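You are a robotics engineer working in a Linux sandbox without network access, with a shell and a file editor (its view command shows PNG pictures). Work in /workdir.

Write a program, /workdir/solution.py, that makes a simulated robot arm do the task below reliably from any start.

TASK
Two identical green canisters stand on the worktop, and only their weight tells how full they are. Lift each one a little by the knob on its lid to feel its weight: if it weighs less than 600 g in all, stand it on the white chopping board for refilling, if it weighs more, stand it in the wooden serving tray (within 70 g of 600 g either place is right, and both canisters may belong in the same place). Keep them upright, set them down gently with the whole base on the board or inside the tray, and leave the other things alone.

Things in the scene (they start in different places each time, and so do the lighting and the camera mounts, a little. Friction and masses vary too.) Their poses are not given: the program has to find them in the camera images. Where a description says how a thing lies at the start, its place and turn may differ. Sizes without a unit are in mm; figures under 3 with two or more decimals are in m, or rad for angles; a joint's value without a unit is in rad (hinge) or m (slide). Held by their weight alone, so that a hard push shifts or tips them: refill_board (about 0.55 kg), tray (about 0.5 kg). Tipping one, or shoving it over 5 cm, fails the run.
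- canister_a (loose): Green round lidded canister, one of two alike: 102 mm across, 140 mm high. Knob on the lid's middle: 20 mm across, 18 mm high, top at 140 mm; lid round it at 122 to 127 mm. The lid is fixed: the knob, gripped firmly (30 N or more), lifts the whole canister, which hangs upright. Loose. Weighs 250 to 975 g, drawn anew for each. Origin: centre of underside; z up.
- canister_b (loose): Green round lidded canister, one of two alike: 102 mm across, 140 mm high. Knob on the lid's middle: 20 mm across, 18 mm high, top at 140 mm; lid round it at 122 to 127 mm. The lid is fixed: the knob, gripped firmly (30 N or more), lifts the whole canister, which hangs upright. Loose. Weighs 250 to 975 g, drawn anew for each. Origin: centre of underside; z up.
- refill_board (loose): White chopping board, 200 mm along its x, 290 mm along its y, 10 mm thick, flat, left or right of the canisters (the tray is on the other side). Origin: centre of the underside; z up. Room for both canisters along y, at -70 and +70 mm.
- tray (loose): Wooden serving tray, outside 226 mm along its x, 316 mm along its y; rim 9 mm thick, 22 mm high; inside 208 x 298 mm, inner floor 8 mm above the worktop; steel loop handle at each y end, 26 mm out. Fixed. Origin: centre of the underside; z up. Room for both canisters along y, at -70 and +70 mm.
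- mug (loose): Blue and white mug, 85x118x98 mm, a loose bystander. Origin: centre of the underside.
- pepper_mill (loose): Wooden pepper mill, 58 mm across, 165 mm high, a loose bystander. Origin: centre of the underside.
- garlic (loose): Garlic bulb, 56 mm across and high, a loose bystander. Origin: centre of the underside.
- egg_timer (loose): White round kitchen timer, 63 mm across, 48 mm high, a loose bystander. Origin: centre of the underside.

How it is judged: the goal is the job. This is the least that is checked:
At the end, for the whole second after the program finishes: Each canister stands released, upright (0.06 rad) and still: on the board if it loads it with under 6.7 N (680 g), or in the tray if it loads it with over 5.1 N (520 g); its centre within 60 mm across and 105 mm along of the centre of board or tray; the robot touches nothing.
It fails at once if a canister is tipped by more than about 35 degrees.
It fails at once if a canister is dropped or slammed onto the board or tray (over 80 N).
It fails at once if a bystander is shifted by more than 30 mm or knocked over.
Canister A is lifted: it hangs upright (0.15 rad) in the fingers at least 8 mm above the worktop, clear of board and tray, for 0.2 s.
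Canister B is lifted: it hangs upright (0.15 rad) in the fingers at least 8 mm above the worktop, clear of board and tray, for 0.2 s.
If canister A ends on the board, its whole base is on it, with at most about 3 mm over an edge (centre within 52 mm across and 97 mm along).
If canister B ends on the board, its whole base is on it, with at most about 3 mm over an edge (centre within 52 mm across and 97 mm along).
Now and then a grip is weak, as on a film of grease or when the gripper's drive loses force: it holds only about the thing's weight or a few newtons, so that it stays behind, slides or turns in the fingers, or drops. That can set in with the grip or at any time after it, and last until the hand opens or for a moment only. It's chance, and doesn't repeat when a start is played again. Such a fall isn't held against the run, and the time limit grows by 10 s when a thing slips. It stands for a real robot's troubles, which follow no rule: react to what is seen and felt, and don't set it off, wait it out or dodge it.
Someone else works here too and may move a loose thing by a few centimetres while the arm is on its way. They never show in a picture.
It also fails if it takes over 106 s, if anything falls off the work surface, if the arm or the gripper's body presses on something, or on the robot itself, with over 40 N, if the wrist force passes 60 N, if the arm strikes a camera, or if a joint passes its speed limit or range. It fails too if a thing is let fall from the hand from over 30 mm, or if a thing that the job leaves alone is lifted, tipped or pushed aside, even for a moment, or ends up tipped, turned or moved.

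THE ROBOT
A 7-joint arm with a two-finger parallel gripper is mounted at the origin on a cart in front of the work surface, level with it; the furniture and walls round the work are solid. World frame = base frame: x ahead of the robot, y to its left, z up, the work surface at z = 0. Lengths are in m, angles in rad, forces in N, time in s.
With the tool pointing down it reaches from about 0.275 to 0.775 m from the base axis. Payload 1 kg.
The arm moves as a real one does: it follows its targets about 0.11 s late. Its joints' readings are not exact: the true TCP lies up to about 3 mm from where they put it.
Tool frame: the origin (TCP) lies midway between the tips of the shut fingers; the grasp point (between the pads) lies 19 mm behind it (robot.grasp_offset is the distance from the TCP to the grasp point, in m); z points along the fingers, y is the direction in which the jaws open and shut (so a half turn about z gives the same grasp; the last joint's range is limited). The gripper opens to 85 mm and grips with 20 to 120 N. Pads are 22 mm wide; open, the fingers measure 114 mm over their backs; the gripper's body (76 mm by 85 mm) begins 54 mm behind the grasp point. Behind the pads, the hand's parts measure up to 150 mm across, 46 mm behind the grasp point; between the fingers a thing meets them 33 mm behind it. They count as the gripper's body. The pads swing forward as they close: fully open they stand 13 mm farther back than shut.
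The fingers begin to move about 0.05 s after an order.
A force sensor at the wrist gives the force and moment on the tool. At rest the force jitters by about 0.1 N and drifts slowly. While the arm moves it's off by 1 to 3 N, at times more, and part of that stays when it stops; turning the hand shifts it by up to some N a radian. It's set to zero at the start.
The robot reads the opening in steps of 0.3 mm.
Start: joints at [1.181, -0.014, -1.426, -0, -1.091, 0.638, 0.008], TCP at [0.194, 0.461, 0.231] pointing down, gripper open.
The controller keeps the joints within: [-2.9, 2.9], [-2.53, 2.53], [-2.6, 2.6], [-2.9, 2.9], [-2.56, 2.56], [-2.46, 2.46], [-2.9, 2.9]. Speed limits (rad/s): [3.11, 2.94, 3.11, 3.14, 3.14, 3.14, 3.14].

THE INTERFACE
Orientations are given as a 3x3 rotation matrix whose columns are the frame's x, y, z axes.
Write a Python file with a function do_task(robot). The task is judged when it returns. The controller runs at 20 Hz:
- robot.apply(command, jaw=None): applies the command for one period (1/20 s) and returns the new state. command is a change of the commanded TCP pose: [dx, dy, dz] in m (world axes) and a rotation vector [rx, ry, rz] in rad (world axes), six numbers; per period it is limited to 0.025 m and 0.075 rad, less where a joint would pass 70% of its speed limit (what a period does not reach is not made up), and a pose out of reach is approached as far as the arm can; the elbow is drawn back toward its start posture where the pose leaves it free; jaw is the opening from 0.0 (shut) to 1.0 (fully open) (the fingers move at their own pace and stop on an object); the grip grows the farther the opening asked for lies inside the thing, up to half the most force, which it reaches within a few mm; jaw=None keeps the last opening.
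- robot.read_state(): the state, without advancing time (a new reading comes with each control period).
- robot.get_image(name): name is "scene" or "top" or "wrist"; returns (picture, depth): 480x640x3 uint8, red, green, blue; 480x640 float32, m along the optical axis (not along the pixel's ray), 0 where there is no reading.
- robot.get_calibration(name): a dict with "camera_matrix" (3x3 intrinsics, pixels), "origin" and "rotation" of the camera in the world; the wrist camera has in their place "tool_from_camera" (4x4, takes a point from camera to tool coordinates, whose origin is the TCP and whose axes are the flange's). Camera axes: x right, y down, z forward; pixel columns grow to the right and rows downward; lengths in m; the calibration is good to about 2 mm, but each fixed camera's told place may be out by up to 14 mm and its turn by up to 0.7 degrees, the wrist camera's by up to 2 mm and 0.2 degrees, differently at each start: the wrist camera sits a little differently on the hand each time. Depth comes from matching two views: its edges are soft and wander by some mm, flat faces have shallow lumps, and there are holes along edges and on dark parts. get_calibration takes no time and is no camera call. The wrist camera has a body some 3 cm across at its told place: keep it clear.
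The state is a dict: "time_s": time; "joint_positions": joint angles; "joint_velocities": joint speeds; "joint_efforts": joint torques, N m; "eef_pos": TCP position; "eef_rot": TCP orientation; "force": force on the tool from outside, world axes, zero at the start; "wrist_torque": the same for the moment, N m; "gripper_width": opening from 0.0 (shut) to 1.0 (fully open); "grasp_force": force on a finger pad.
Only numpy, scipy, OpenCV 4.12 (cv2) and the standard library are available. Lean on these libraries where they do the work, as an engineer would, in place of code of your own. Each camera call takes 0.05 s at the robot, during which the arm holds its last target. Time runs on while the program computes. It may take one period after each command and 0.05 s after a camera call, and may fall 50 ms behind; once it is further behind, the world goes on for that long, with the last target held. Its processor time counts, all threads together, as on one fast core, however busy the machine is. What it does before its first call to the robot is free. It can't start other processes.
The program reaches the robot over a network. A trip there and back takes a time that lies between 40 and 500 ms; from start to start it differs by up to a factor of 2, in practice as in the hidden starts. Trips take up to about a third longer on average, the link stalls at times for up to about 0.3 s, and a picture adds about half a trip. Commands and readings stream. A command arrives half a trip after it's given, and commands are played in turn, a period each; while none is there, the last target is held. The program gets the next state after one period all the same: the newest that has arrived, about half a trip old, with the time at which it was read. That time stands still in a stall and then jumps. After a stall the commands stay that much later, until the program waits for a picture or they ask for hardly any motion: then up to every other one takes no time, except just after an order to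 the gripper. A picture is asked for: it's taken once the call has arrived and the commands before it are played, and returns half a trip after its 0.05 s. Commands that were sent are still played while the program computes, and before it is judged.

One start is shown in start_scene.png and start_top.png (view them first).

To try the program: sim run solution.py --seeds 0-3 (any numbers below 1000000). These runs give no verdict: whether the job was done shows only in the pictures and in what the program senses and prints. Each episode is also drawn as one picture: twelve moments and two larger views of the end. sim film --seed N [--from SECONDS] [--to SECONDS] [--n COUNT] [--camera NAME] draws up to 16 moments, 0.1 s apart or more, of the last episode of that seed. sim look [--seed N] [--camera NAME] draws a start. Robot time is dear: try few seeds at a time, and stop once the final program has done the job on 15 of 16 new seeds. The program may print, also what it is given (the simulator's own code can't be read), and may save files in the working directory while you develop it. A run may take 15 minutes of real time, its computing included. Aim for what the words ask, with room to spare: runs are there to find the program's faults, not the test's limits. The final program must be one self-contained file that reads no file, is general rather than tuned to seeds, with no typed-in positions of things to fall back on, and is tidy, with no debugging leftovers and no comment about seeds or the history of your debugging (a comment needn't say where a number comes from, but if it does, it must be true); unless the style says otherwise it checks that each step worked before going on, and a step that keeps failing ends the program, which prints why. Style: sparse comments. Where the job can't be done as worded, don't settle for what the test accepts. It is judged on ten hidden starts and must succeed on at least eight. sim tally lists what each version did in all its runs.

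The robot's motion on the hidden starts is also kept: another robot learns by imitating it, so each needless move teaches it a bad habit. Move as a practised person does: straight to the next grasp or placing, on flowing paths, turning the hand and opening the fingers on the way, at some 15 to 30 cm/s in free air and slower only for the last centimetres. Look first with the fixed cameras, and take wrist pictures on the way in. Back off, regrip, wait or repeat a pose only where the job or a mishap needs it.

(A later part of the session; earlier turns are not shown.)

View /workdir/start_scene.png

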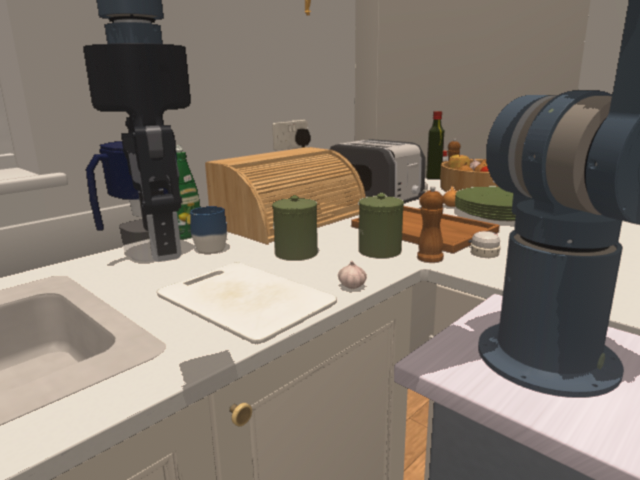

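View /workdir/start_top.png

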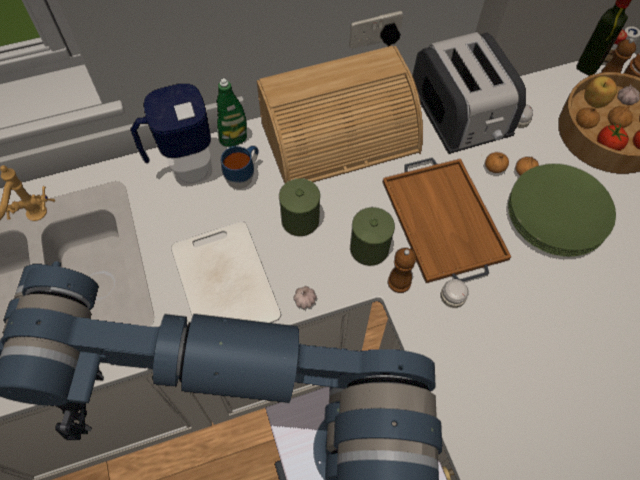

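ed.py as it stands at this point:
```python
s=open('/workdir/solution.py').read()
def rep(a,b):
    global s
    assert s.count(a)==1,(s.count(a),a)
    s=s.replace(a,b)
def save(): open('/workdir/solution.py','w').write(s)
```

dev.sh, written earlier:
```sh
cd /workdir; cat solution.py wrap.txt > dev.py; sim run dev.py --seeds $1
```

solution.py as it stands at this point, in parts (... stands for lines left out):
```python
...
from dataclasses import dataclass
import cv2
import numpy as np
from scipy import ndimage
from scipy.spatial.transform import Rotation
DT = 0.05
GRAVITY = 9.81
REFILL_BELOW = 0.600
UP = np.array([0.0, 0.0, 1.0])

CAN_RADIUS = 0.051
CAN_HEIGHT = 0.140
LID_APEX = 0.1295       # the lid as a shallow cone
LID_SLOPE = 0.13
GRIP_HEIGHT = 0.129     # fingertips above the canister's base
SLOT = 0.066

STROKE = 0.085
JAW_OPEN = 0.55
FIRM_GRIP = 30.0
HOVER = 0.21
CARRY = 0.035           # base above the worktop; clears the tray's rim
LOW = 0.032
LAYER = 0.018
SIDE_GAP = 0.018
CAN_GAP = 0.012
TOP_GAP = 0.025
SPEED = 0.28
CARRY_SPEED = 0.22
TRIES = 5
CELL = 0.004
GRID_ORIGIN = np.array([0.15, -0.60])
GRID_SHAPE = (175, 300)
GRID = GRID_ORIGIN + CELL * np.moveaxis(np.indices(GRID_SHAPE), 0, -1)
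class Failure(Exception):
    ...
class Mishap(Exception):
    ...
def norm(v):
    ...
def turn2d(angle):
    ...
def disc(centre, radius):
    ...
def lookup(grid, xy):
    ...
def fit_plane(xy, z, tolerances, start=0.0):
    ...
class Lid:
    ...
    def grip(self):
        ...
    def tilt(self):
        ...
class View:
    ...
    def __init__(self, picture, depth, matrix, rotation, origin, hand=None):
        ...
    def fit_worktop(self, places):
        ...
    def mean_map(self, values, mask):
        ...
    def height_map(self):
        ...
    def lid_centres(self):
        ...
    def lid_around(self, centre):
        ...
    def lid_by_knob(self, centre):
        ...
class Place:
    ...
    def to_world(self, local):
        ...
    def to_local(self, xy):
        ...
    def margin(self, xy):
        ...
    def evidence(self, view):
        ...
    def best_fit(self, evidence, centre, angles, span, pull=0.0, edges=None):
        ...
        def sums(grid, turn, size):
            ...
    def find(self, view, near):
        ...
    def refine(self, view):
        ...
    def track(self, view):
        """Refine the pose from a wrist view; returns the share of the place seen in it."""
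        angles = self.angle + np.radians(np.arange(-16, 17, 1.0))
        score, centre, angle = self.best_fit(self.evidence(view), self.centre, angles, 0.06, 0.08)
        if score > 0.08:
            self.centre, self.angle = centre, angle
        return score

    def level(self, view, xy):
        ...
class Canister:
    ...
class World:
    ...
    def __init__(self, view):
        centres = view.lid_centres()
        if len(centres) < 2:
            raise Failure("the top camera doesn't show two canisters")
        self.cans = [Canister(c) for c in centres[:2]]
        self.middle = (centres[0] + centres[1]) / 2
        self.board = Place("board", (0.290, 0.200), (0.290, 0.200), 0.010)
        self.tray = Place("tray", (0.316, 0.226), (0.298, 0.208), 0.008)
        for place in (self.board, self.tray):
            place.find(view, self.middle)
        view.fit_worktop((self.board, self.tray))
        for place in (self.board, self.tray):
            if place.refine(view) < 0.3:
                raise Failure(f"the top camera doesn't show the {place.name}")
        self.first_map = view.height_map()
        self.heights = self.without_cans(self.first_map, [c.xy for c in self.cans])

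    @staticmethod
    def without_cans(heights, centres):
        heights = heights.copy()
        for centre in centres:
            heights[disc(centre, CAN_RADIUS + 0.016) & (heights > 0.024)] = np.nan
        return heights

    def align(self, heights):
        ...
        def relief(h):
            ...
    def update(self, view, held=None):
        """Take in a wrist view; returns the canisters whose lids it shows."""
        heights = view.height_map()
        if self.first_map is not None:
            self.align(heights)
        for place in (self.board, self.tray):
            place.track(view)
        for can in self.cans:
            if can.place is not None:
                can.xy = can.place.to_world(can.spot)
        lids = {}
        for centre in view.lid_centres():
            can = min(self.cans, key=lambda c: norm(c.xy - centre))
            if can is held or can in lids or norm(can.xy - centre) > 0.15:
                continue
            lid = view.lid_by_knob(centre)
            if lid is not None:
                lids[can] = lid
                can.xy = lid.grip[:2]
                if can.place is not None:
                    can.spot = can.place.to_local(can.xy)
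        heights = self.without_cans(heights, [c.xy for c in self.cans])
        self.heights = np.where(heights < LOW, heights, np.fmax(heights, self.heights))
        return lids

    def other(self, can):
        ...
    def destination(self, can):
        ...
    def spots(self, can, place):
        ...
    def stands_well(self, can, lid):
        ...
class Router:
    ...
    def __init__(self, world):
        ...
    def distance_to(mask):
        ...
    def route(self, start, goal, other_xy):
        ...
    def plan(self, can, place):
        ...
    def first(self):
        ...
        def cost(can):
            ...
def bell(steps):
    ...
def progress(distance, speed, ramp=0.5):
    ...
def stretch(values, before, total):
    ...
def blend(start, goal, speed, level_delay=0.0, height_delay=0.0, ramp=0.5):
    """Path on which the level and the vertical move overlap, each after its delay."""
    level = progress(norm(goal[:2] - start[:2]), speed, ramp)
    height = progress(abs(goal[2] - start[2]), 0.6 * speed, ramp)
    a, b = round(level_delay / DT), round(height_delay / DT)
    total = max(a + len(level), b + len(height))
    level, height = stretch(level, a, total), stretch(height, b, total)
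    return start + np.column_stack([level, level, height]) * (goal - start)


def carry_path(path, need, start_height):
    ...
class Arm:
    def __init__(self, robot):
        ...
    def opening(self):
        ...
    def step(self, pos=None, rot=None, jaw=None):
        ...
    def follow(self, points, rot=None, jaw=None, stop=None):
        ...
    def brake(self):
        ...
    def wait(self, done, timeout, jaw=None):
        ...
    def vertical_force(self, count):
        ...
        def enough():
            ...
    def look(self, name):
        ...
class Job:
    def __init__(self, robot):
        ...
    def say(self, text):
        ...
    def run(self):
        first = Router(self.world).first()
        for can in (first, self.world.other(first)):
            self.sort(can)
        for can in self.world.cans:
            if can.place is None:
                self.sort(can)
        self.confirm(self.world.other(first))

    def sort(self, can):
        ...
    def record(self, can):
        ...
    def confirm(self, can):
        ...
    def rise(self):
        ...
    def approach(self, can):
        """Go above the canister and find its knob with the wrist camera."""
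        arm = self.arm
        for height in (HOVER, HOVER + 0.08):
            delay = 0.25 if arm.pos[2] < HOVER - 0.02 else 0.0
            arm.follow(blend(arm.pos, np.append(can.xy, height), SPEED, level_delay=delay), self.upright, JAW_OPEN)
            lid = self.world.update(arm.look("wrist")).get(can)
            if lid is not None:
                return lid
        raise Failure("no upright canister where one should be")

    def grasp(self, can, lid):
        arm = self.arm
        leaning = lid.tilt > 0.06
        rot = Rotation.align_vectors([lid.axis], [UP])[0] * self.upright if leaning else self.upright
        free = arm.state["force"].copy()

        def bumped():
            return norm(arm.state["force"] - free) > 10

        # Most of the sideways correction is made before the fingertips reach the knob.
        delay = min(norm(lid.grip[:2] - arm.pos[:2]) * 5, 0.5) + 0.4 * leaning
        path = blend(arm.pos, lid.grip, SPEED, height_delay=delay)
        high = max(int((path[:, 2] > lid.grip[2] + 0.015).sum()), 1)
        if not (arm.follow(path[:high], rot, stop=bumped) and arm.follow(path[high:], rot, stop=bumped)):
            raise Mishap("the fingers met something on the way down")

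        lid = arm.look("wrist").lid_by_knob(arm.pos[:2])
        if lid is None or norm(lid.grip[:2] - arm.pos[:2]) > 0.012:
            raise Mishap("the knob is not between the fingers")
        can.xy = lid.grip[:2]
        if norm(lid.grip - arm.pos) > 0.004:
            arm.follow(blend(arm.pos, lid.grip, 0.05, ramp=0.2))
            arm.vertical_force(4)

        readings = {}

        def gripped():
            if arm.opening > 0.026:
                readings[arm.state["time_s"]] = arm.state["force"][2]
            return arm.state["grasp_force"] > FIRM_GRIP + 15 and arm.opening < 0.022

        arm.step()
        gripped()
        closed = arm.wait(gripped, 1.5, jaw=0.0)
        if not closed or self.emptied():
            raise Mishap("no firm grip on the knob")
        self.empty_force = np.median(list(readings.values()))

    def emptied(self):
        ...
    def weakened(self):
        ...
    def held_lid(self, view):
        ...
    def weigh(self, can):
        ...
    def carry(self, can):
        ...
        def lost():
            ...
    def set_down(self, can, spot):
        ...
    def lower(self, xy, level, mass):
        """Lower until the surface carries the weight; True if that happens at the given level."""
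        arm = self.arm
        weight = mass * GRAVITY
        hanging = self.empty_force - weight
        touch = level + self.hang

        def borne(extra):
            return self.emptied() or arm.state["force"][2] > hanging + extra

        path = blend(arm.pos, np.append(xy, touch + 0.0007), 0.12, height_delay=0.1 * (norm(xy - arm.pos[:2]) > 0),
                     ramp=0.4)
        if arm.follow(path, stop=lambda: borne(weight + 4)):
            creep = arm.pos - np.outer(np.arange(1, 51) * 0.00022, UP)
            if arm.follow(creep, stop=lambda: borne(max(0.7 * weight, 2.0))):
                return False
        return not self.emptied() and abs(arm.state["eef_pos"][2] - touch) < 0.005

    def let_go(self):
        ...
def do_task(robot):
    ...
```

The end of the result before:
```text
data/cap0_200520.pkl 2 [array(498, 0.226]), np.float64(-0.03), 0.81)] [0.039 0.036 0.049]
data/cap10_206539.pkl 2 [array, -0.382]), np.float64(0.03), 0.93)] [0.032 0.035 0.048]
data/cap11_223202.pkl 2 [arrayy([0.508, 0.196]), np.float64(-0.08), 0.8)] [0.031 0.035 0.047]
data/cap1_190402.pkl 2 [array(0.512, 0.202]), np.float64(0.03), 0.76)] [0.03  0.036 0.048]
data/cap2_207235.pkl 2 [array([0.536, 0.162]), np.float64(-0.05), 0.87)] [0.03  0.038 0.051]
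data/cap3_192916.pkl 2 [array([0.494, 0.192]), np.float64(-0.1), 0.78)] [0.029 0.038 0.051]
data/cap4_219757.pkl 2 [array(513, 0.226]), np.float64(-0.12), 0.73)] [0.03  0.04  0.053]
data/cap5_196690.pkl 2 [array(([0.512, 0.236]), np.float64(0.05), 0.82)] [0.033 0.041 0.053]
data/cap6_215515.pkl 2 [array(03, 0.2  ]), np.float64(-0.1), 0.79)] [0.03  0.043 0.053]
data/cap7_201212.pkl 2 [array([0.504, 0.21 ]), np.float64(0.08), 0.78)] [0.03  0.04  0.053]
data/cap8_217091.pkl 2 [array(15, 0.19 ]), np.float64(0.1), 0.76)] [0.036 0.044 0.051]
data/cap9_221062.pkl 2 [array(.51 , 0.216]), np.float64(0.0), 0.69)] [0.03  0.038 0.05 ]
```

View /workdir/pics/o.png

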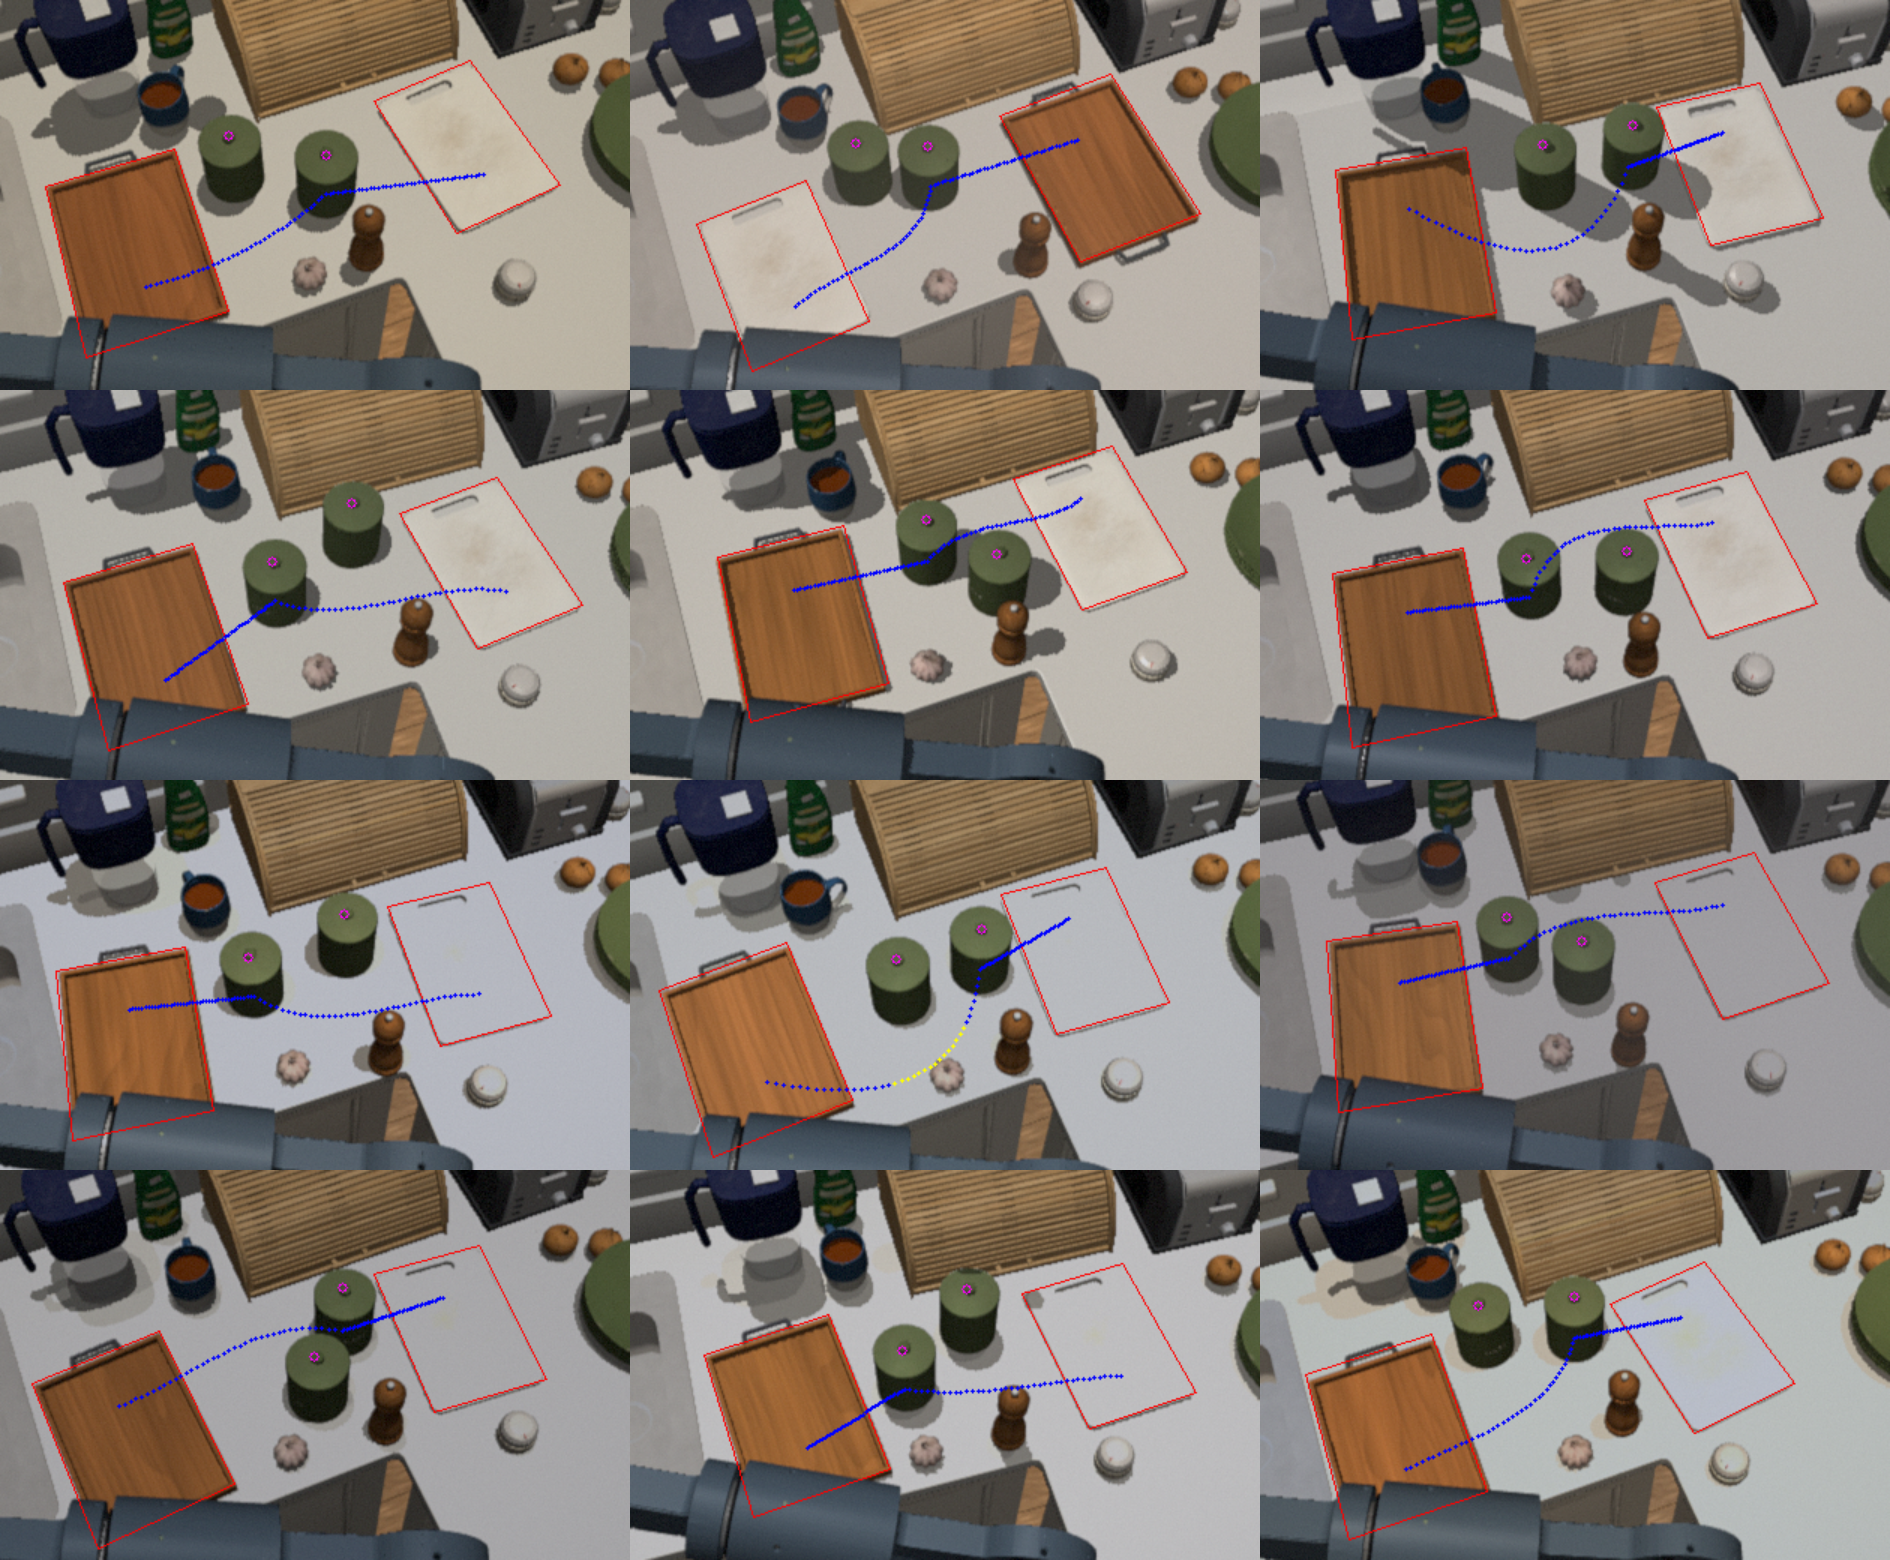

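```bash
cd /workdir; cat > off2.py <<'E'
import pickle,glob,time,cv2,numpy as np
from solution import *
np.set_printoptions(precision=4,suppress=True,linewidth=200)
for e in [0,1]:
    L,I=pickle.load(open(f'data/exp1_{e}.pkl','rb'))
    x=I[0];w=World(View(x['im'],x['d'],x['K'],x['R'],x['o']));print([c.xy for c in w.cans],[(p.centre,p.angle) for p in(w.board,w.tray)])
    held=None
    for x in I[1:]:
        if x['n']!='wrist':continue
        t=time.time();v=View(x['im'],x['d'],x['K'],x['R'],x['o'],x['s']['eef_pos']);t1=time.time()
        if x['tag']=='weigh': held=max(w.cans,key=lambda c:c.xy[1])
        if held: held.xy=x['s']['eef_pos'][:2];print('   held',v.lid_around(held.xy),x['s']['eef_pos'][2],w.tray.level(v,held.xy))
        l=w.update(v,held);print(x['tag'],[(q.grip,round(q.tilt,3)) for q in l.values()],[(p.centre,round(float(p.angle),3)) for p in(w.board,w.tray)],round(t1-t,3),round(time.time()-t1,3))
E
python3 off2.py
```

```text
[array([ 0.598, -0.168]), array([ 0.53 , -0.012])] [(array([ 0.4909, -0.3875]), np.float64(0.09599310885968812)), (array([0.5121, 0.202 ]), np.float64(0.026179938779914945))]
arrive [(array([ 0.5945, -0.1621,  0.1281]), np.float64(0.004)), (array([ 0.525 , -0.0077,  0.1285]), np.float64(0.005))] [(array([ 0.4872, -0.3831]), 0.096), (array([0.5   , 0.2139]), 0.026)] 0.009 0.043
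hover [(array([ 0.5945, -0.162 ,  0.128 ]), np.float64(0.003)), (array([ 0.5248, -0.0073,  0.1284]), np.float64(0.006))] [(array([ 0.4872, -0.3831]), 0.096), (array([0.5   , 0.2139]), 0.026)] 0.009 0.024
low [(array([ 0.5246, -0.0077,  0.1284]), np.float64(0.006)), (array([ 0.5944, -0.1617,  0.1281]), np.float64(0.009))] [(array([ 0.4872, -0.3831]), 0.096), (array([0.5001, 0.2099]), 0.026)] 0.009 0.026
pregrasp [(array([ 0.5252, -0.008 ,  0.1285]), np.float64(0.011))] [(array([ 0.4872, -0.3831]), 0.096), (array([0.5001, 0.2099]), 0.026)] 0.009 0.018
   held Lid(base=array([ 0.524 , -0.0061,  0.0197]), axis=array([-0.01  ,  0.0033,  0.9999])) 0.1518049955578447 None
weigh [] [(array([ 0.4872, -0.3831]), 0.096), (array([0.5001, 0.2099]), 0.026)] 0.009 0.016
   held Lid(base=array([0.5008, 0.1493, 0.0393]), axis=array([-0.0084,  0.0035,  1.    ])) 0.1714555401330687 0.008468356057395765
carry [] [(array([ 0.4872, -0.3831]), 0.096), (array([0.504, 0.214]), 0.026)] 0.009 0.013
   held Lid(base=array([0.4413, 0.2305, 0.0393]), axis=array([-0.0073,  0.0023,  1.    ])) 0.1714603688263441 0.008236203921656082
near [] [(array([ 0.4872, -0.3831]), 0.096), (array([0.504, 0.214]), 0.026)] 0.009 0.013
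   held Lid(base=array([0.5611, 0.2293, 0.0392]), axis=array([-0.0131,  0.0036,  0.9999])) 0.17135623948090306 0.008242162052636115
far [] [(array([ 0.4872, -0.3831]), 0.096), (array([0.5  , 0.214]), 0.009)] 0.01 0.013
   held Lid(base=array([0.5014, 0.2309, 0.0074]), axis=array([-0.0098, -0.0041,  0.9999])) 0.20699362180434489 0.00827540404244409
after [] [(array([ 0.4872, -0.3831]), 0.096), (array([0.5  , 0.214]), 0.026)] 0.009 0.012
[array([ 0.486, -0.176]), array([ 0.522, -0.02 ])] [(array([ 0.4971, -0.3755]), np.float64(0.00872664625997166)), (array([0.4943, 0.1924]), np.float64(-0.09599310885968812))]
arrive [(array([0.5198, 0.0071, 0.1287]), np.float64(0.01)), (array([ 0.489 , -0.1621,  0.1282]), np.float64(0.012))] [(array([ 0.4972, -0.3635]), 0.026), (array([0.4936, 0.2004]), -0.079)] 0.01 0.043
hover [(array([ 0.4886, -0.1622,  0.1281]), np.float64(0.01)), (array([0.5197, 0.0083, 0.1287]), np.float64(0.006))] [(array([ 0.4972, -0.3635]), 0.026), (array([0.4936, 0.2004]), -0.079)] 0.009 0.024
low [(array([0.5198, 0.0084, 0.1286]), np.float64(0.007)), (array([ 0.4879, -0.1614,  0.128 ]), np.float64(0.012))] [(array([ 0.4972, -0.3635]), 0.026), (array([0.494 , 0.2044]), -0.096)] 0.009 0.025
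pregrasp [(array([0.5201, 0.008 , 0.1287]), np.float64(0.011))] [(array([ 0.4972, -0.3635]), 0.026), (array([0.494 , 0.2044]), -0.096)] 0.009 0.021
   held Lid(base=array([0.5184, 0.0101, 0.0197]), axis=array([-0.007 , -0.008 ,  0.9999])) 0.15192222486391757 0.00883633672177303
weigh [(array([ 0.4878, -0.1594,  0.128 ]), np.float64(0.024))] [(array([ 0.4972, -0.3635]), 0.026), (array([0.494 , 0.2044]), -0.096)] 0.009 0.021
   held Lid(base=array([0.4986, 0.1512, 0.0393]), axis=array([ 0.0097, -0.0091,  0.9999])) 0.17156254342026286 0.009000230933742526
carry [] [(array([ 0.4972, -0.3635]), 0.026), (array([0.494 , 0.2044]), -0.096)] 0.009 0.013
   held Lid(base=array([0.4405, 0.2322, 0.0393]), axis=array([-0.0032, -0.0087,  1.    ])) 0.17154295217014479 0.008541158216220507
near [] [(array([ 0.4972, -0.3635]), 0.026), (array([0.494 , 0.2044]), -0.096)] 0.009 0.013
   held Lid(base=array([0.5574, 0.2308, 0.0392]), axis=array([ 0.0168, -0.0079,  0.9998])) 0.17138404097552934 0.008480072554356871
far [] [(array([ 0.4972, -0.3635]), 0.026), (array([0.494 , 0.2044]), -0.096)] 0.009 0.013
   held Lid(base=array([0.501 , 0.2314, 0.0076]), axis=array([-0.0061, -0.0085,  0.9999])) 0.20700870276853398 0.00844853467636128
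after [] [(array([ 0.4972, -0.3635]), 0.026), (array([0.494 , 0.2044]), -0.096)] 0.009 0.013
```

```bash
cd /workdir; python3 - <<'E'
from ed import *
rep("LID_APEX = 0.1295 ","LID_APEX = 0.1286 ")
rep("GRIP_HEIGHT = 0.129 ","GRIP_HEIGHT = 0.1285")
rep("angles, 0.06, 0.08)","angles, 0.06, pull=0.2)")
save()
E
bash dev.sh 0-3
```

```text
seed 0: ran (21.94 s, 0.21 s of it while the program computed)
  peaks (forces smoothed over 0.04 s; joint_speed as a share of its limit): {'wrist_N': 12.68, 'joint_speed': 0.21}
  printed:
      6.2 s  weighs 332 g: to the board
     10.3 s  stands in the board's area, 28 mm from the edge
     15.3 s  weighs 681 g: to the tray
     19.5 s  stands in the tray's area, 53 mm from the edge
     20.6 s  both canisters are in place
    log 190402
seed 1: ran (22.98 s, 0.27 s of it while the program computed)
  peaks (forces smoothed over 0.04 s; joint_speed as a share of its limit): {'wrist_N': 15.0, 'joint_speed': 0.23}
  printed:
      6.8 s  weighs 559 g: to the board
     10.5 s  stands in the board's area, 24 mm from the edge
     16.3 s  weighs 409 g: to the board
     20.5 s  stands in the board's area, 32 mm from the edge
     21.5 s  both canisters are in place
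    log 200520
seed 2: ran (22.6 s, 0.28 s of it while the program computed)
  peaks (forces smoothed over 0.04 s; joint_speed as a share of its limit): {'wrist_N': 14.97, 'joint_speed': 0.26}; upsets: ['canister_a was moved 19 mm at 4.4 s']
  printed:
      6.6 s  weighs 532 g: to the board
     10.5 s  stands in the board's area, 32 mm from the edge
     15.5 s  weighs 832 g: to the tray
     19.9 s  stands in the tray's area, 49 mm from the edge
     21.2 s  both canisters are in place
    log 207235
seed 3: ran (22.44 s, 0.28 s of it while the program computed)
  peaks (forces smoothed over 0.04 s; joint_speed as a share of its limit): {'wrist_N': 16.94, 'joint_speed': 0.21}; upsets: ['canister_a was moved 25 mm at 2.2 s']
  printed:
      6.5 s  weighs 722 g: to the tray
     10.1 s  stands in the tray's area, 32 mm from the edge
     15.7 s  weighs 765 g: to the tray
     19.9 s  stands in the tray's area, 32 mm from the edge
     21.0 s  both canisters are in place
    log 192916
seed 0 drawn, picture: /workdir/pics/film_18_0.png
seed 1 drawn, picture: /workdir/pics/film_18_1.png
seed 2 drawn, picture: /workdir/pics/film_18_2.png
seed 3 drawn, picture: /workdir/pics/film_18_3.png
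4 run
```

View /workdir/pics/film_18_2.png

```bash
cd /workdir; cat > plot.py <<'E'
import pickle,sys,cv2,numpy as np
rows=[]
for k in sys.argv[1:]:
    s0,L,I,W=pickle.load(open(f'data/run_{k}.pkl','rb'))
    t=np.array([l[2]['time_s'] for l in L]);p=np.array([l[2]['eef_pos'] for l in L]);F=np.array([l[2]['force'] for l in L])
    w=np.array([l[2]['gripper_width']*85 for l in L]);g=np.array([l[2]['grasp_force'] for l in L])
    u=np.r_[True,np.diff(t)>0];sp=np.r_[0,np.linalg.norm(np.diff(p[u],axis=0),axis=1)/np.diff(t[u])]
    im=np.full((450,1500,3),255,'u1');sx=1480/t[-1]
    def pl(t,y,c): cv2.polylines(im,[np.c_[t*sx,y].astype('i4')],False,c,1,cv2.LINE_AA)
    for x in range(int(t[-1])+1): cv2.line(im,(int(x*sx),0),(int(x*sx),450),(230,230,230));cv2.putText(im,str(x),(int(x*sx),445),0,.4,(0,0,0))
    for i in I: cv2.line(im,(int(i[3]['time_s']*sx),0),(int(i[3]['time_s']*sx),20),(0,0,0),2)
    pl(t,200-(p[:,2]-.12)*1200,(255,0,0));pl(t[u],200-sp*500,(0,160,0));pl(t,320-F[:,2]*8,(0,0,255));pl(t,320+0*t,(200,200,200));pl(t,430-w,(200,0,200));pl(t,430-g,(0,150,200))
    pl(t,320-np.linalg.norm(F[:,:2]-F[60,:2],axis=1)*8,(150,150,0))
    H=W[1][3];m=cv2.applyColorMap(np.clip(np.nan_to_num(H)/.18*255+20,0,255).astype('u1'),cv2.COLORMAP_TURBO);m[np.isnan(H)]=0
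    m=cv2.resize(m[::-1,::-1],None,fx=2,fy=2,interpolation=0)
    def q(xy): return np.stack([600-1-(xy[...,1]+.6)/.002,350-1-(xy[...,0]-.15)/.002],-1).astype('i4')
    cv2.polylines(m,[q(p)],False,(255,255,255))
    for c in W[0][2]: cv2.circle(m,tuple(map(int,q(c))),25,(0,255,0))
    for c in W[-1][2]: cv2.circle(m,tuple(map(int,q(c))),25,(0,0,255))
    for (c,a),sz in zip(W[-1][1],[(.29,.2),(.316,.226)]):
        R=np.array([[np.cos(a),-np.sin(a)],[np.sin(a),np.cos(a)]]);cv2.polylines(m,[q(c+(np.array([[1,1],[1,-1],[-1,-1],[-1,1]])*sz/2)@R.T)],True,(0,255,255))
    rows.append(np.hstack([im,np.vstack([m,np.zeros((100,600,3),'u1')])]))
cv2.imwrite('pics/p.png',np.vstack(rows))
E
python3 plot.py 190402 200520 207235 192916
```

View /workdir/pics/p.png

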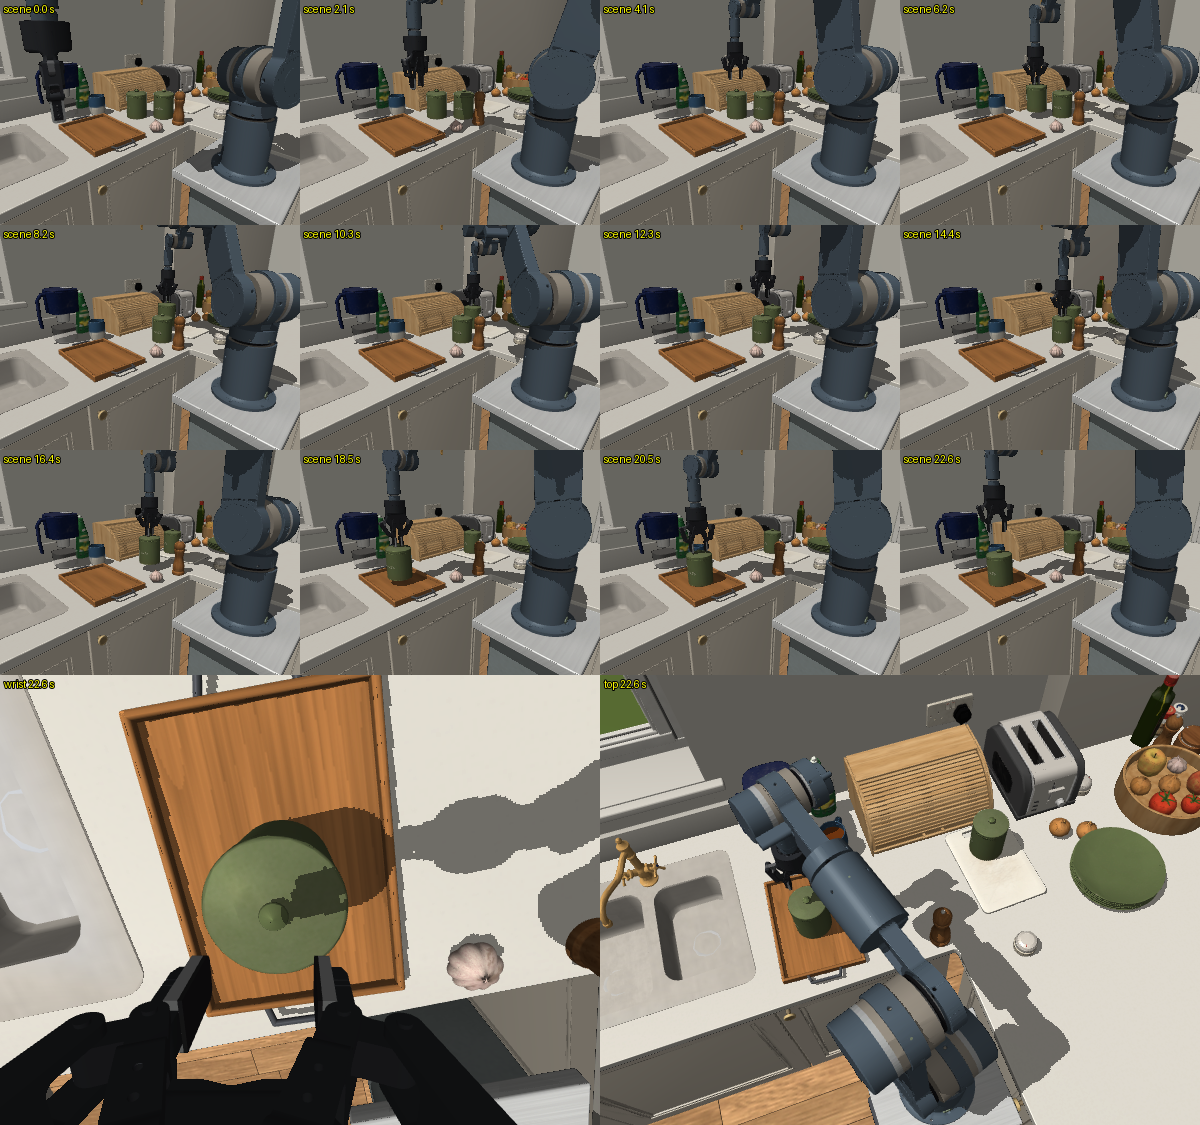

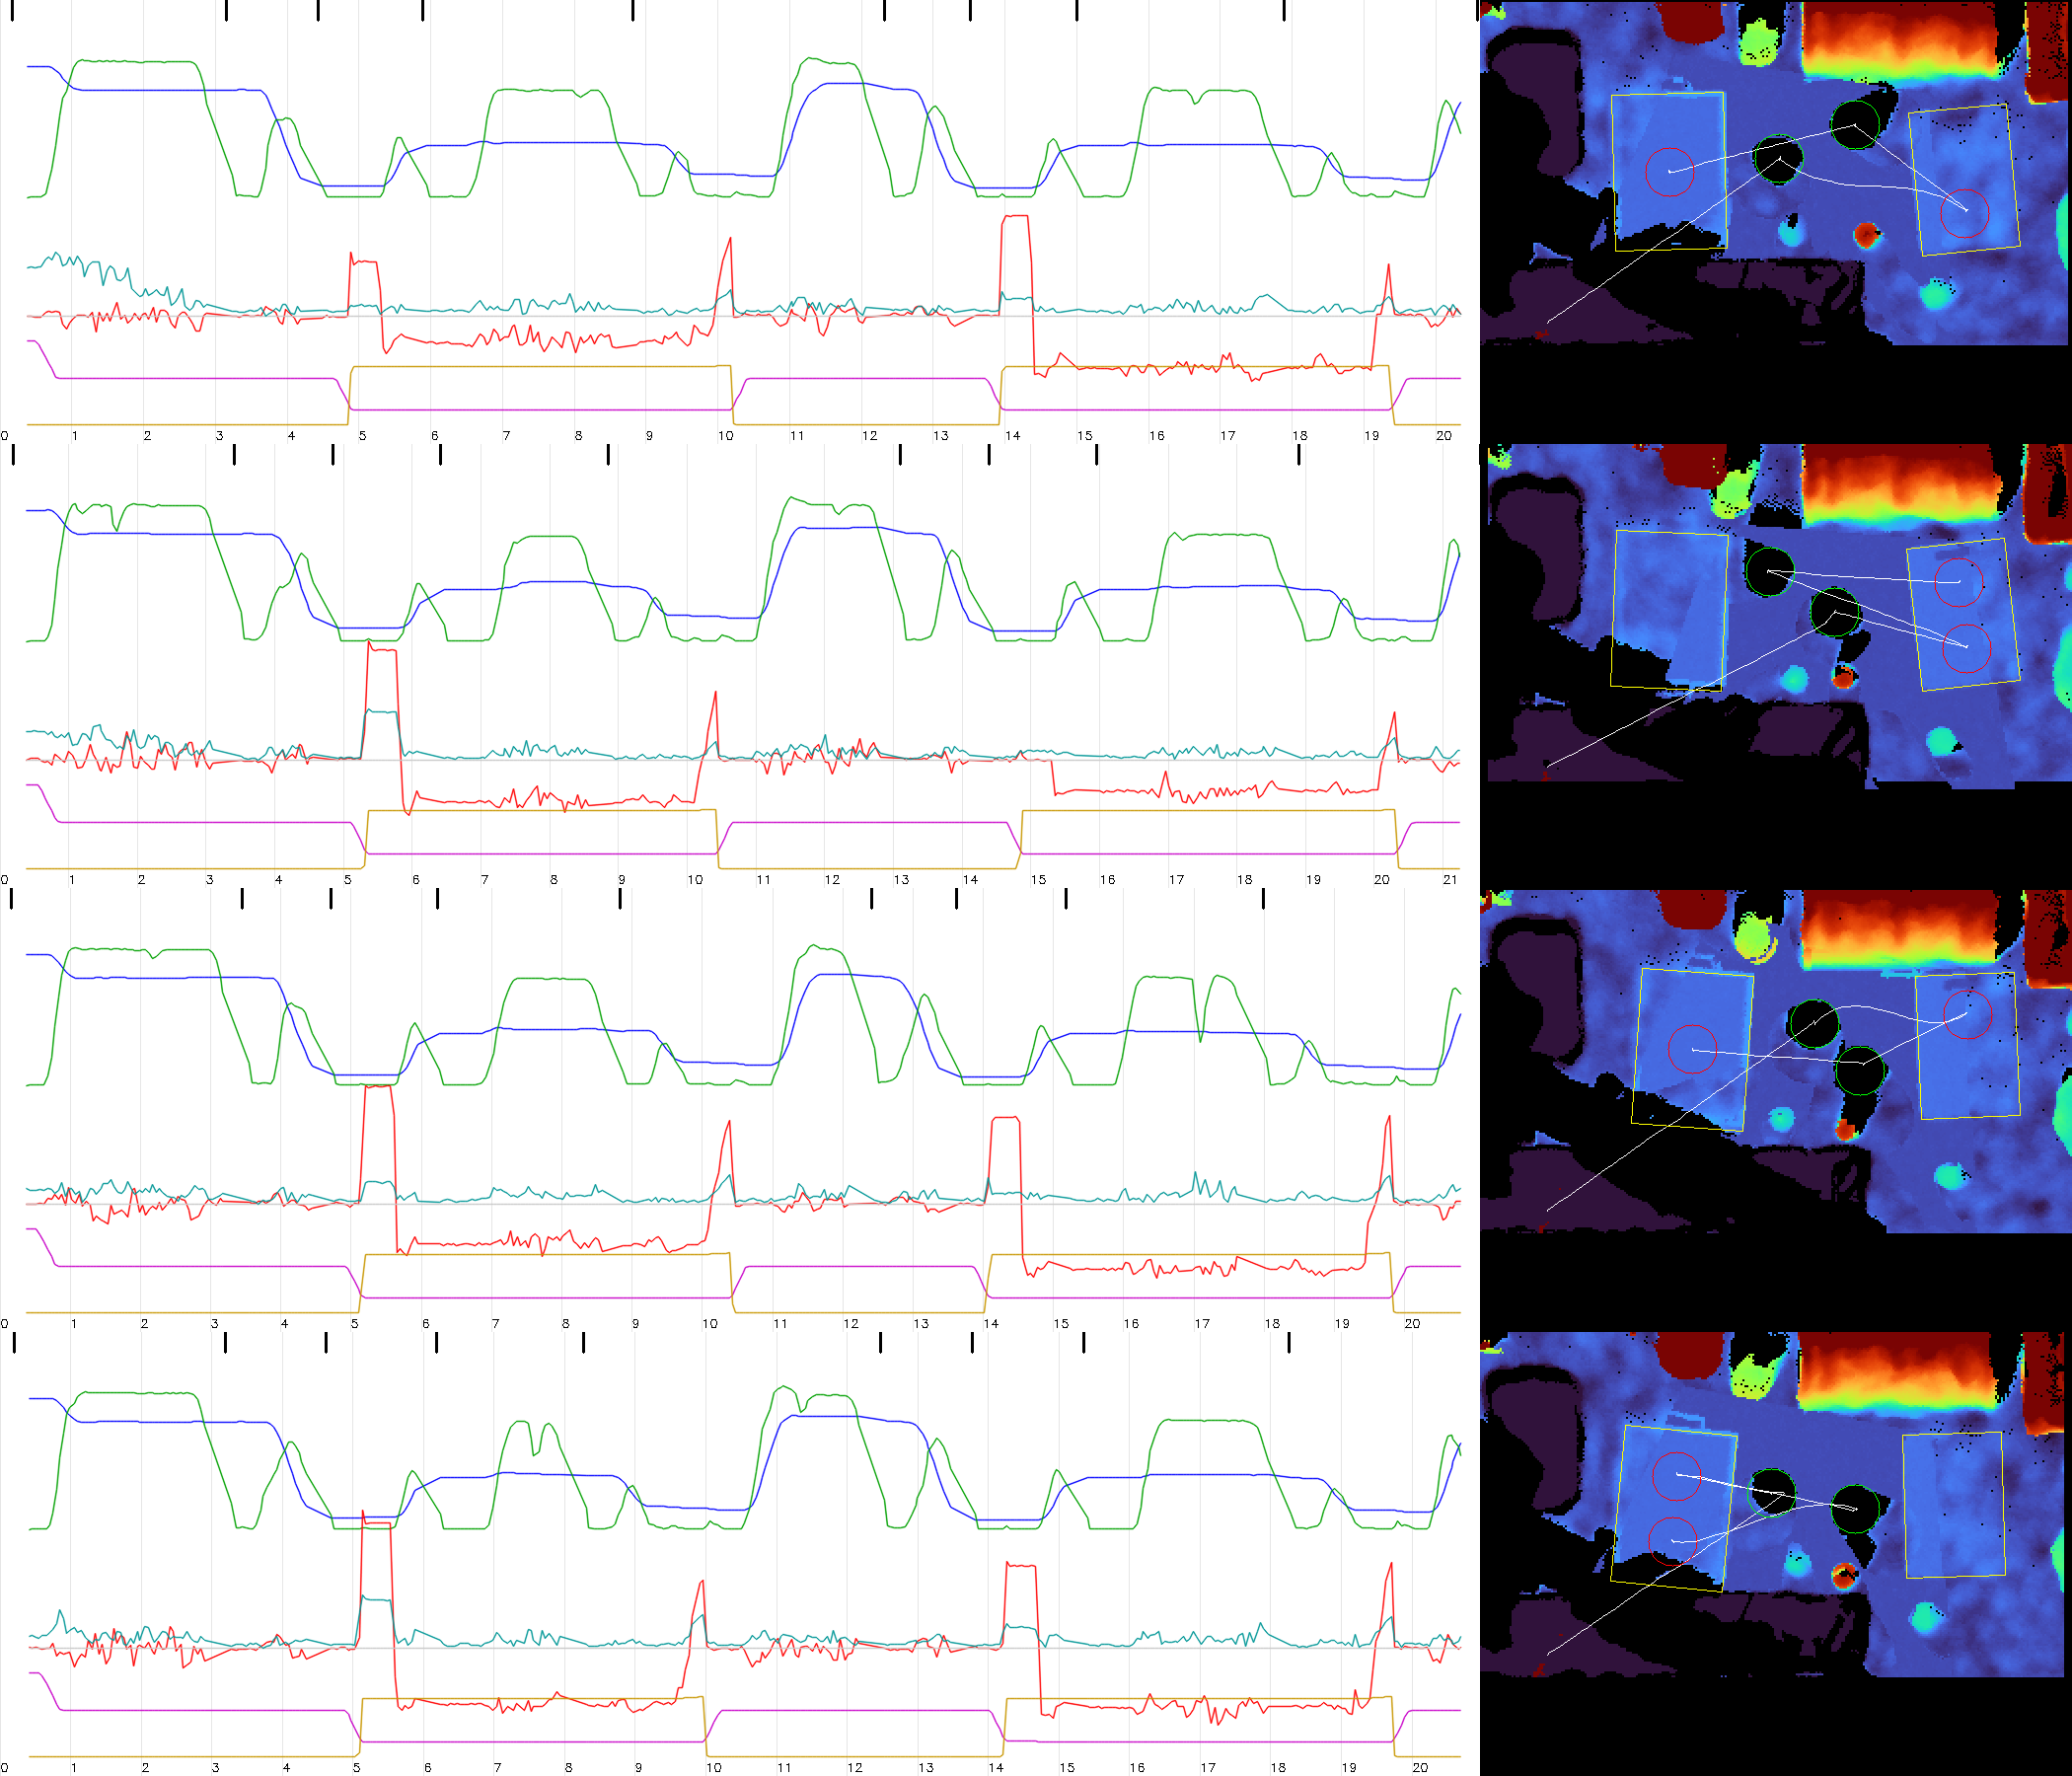

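```bash
cd /workdir; python3 - <<'E'
from ed import *
rep("JAW_OPEN = 0.55\n","JAW_OPEN = 1.0          # fully open, the fingertips stay above the knob's top\n")
rep('''        lid = arm.look("wrist").lid_by_knob(arm.pos[:2])
        if lid is None or norm(lid.grip[:2] - arm.pos[:2]) > 0.012:
            raise Mishap("the knob is not between the fingers")
        can.xy = lid.grip[:2]
        if norm(lid.grip - arm.pos) > 0.004:
            arm.follow(blend(arm.pos, lid.grip, 0.05, ramp=0.2))
            arm.vertical_force(4)
''','''        lid = self.world.update(arm.look("wrist")).get(can)
        if lid is None or norm(lid.grip - arm.pos) > 0.032:
            raise Mishap("the knob is not between the fingers")
        if norm(lid.grip - arm.pos) > 0.003:
            arm.follow(blend(arm.pos, lid.grip, 0.1, ramp=0.3))
            arm.wait(lambda: norm(arm.state["eef_pos"] - arm.pos) < 0.0015, 0.4)
''')
rep('''    level = progress(norm(goal[:2] - start[:2]), speed, ramp)
    height = progress(abs(goal[2] - start[2]), 0.6 * speed, ramp)
    a, b = round(level_delay / DT), round(height_delay / DT)
''','''    level = progress(norm(goal[:2] - start[:2]), speed, ramp)
    height = progress(abs(goal[2] - start[2]), 0.6 * speed, ramp)
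    a, b = round(level_delay / DT), round(height_delay / DT)
    if not level_delay and not height_delay:
        level = height = max(level, height, key=len)
''')
rep('''        for can in self.world.cans:
            if can.place is None:
                self.sort(can)
''','')
rep('''        self.heights = self.without_cans(self.first_map, [c.xy for c in self.cans])

    @staticmethod
    def without_cans(heights, centres):
        heights = heights.copy()
        for centre in centres:
            heights[disc(centre, CAN_RADIUS + 0.016) & (heights > 0.024)] = np.nan
        return heights
''','''        self.heights = self.first_map.copy()
        self.erase_cans(0.016)

    def erase_cans(self, blur):
        for can in self.cans:
            self.heights[disc(can.xy, CAN_RADIUS + blur) & (self.heights > 0.024)] = np.nan
''')
rep('''        heights = self.without_cans(heights, [c.xy for c in self.cans])
        self.heights = np.where(heights < LOW, heights, np.fmax(heights, self.heights))
''','''        self.heights = np.where(heights < LOW, heights, np.fmax(heights, self.heights))
        self.erase_cans(0.011)
''')
rep("touch + 0.0007","touch")
save()
E
bash dev.sh 4-11 | grep -v drawn
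```

```text
seed 4: ran (24.42 s, 0.29 s of it while the program computed)
  peaks (forces smoothed over 0.04 s; joint_speed as a share of its limit): {'wrist_N': 15.61, 'joint_speed': 0.23}
  printed:
      7.5 s  weighs 691 g: to the tray
     12.4 s  stands in the tray's area, 36 mm from the edge
     17.9 s  weighs 302 g: to the board
     21.9 s  stands in the board's area, 49 mm from the edge
     23.0 s  both canisters are in place
    log 196690
seed 5: ran (22.41 s, 0.29 s of it while the program computed)
  peaks (forces smoothed over 0.04 s; joint_speed as a share of its limit): {'wrist_N': 18.29, 'joint_speed': 0.21}
  printed:
      6.5 s  weighs 631 g: to the tray
      9.8 s  stands in the tray's area, 32 mm from the edge
     15.6 s  weighs 755 g: to the tray
     19.9 s  stands in the tray's area, 22 mm from the edge
     21.0 s  both canisters are in place
    log 219757
seed 6: ran (23.79 s, 0.28 s of it while the program computed)
  peaks (forces smoothed over 0.04 s; joint_speed as a share of its limit): {'wrist_N': 16.46, 'joint_speed': 0.2}
  printed:
      6.8 s  weighs 508 g: to the board
     11.4 s  stands in the board's area, 28 mm from the edge
     17.0 s  weighs 592 g: to the board
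     21.1 s  stands in the board's area, 28 mm from the edge
     22.4 s  both canisters are in place
    log 215515
seed 7: ran (23.44 s, 0.31 s of it while the program computed)
  peaks (forces smoothed over 0.04 s; joint_speed as a share of its limit): {'wrist_N': 9.0, 'joint_speed': 0.22}
  printed:
      7.1 s  weighs 723 g: to the tray
     11.3 s  stands in the tray's area, 28 mm from the edge
     17.4 s  weighs 829 g: to the tray
     21.0 s  stands in the tray's area, 31 mm from the edge
     22.0 s  both canisters are in place
    log 201212
seed 8: ran (22.32 s, 0.28 s of it while the program computed)
  peaks (forces smoothed over 0.04 s; joint_speed as a share of its limit): {'wrist_N': 29.37, 'joint_speed': 0.22}; upsets: ['canister_a was moved 16 mm at 4.5 s']
  printed:
      7.6 s  weighs 789 g: to the tray
     11.7 s  stands in the tray's area, 32 mm from the edge
     17.1 s  weighs 838 g: to the tray
     19.9 s  stands in the tray's area, 32 mm from the edge
     20.9 s  both canisters are in place
    log 221062
seed 9: ran (26.89 s, 0.27 s of it while the program computed)
  peaks (forces smoothed over 0.04 s; joint_speed as a share of its limit): {'wrist_N': 16.54, 'joint_speed': 0.21}; upsets: ['canister_a was moved 22 mm at 13.1 s']
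  printed:
      6.4 s  weighs 480 g: to the board
     10.4 s  stands in the board's area, 28 mm from the edge
     15.6 s  trying again: the canister stayed behind
     20.4 s  weighs 773 g: to the tray
     24.4 s  stands in the tray's area, 49 mm from the edge
     25.5 s  both canisters are in place
    log 217091
seed 10: ran (31.72 s, 0.26 s of it while the program computed)
  peaks (forces smoothed over 0.04 s; joint_speed as a share of its limit): {'wrist_N': 17.24, 'joint_speed': 0.22}
  printed:
      7.3 s  weighs 650 g: to the tray
     11.0 s  stands in the tray's area, 32 mm from the edge
     16.3 s  trying again: the canister stayed behind
     20.7 s  trying again: the canister stayed behind
     25.7 s  weighs 366 g: to the board
     29.2 s  stands in the board's area, 49 mm from the edge
     30.3 s  both canisters are in place
    log 206539
seed 11: ran (21.98 s, 0.27 s of it while the program computed)
  peaks (forces smoothed over 0.04 s; joint_speed as a share of its limit): {'wrist_N': 43.54, 'joint_speed': 0.23}
  printed:
      7.3 s  weighs 284 g: to the board
     10.0 s  stands in the board's area, 32 mm from the edge
     15.6 s  weighs 582 g: to the board
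     19.4 s  stands in the board's area, 20 mm from the edge
     20.6 s  both canisters are in place
    log 223202
8 run
```

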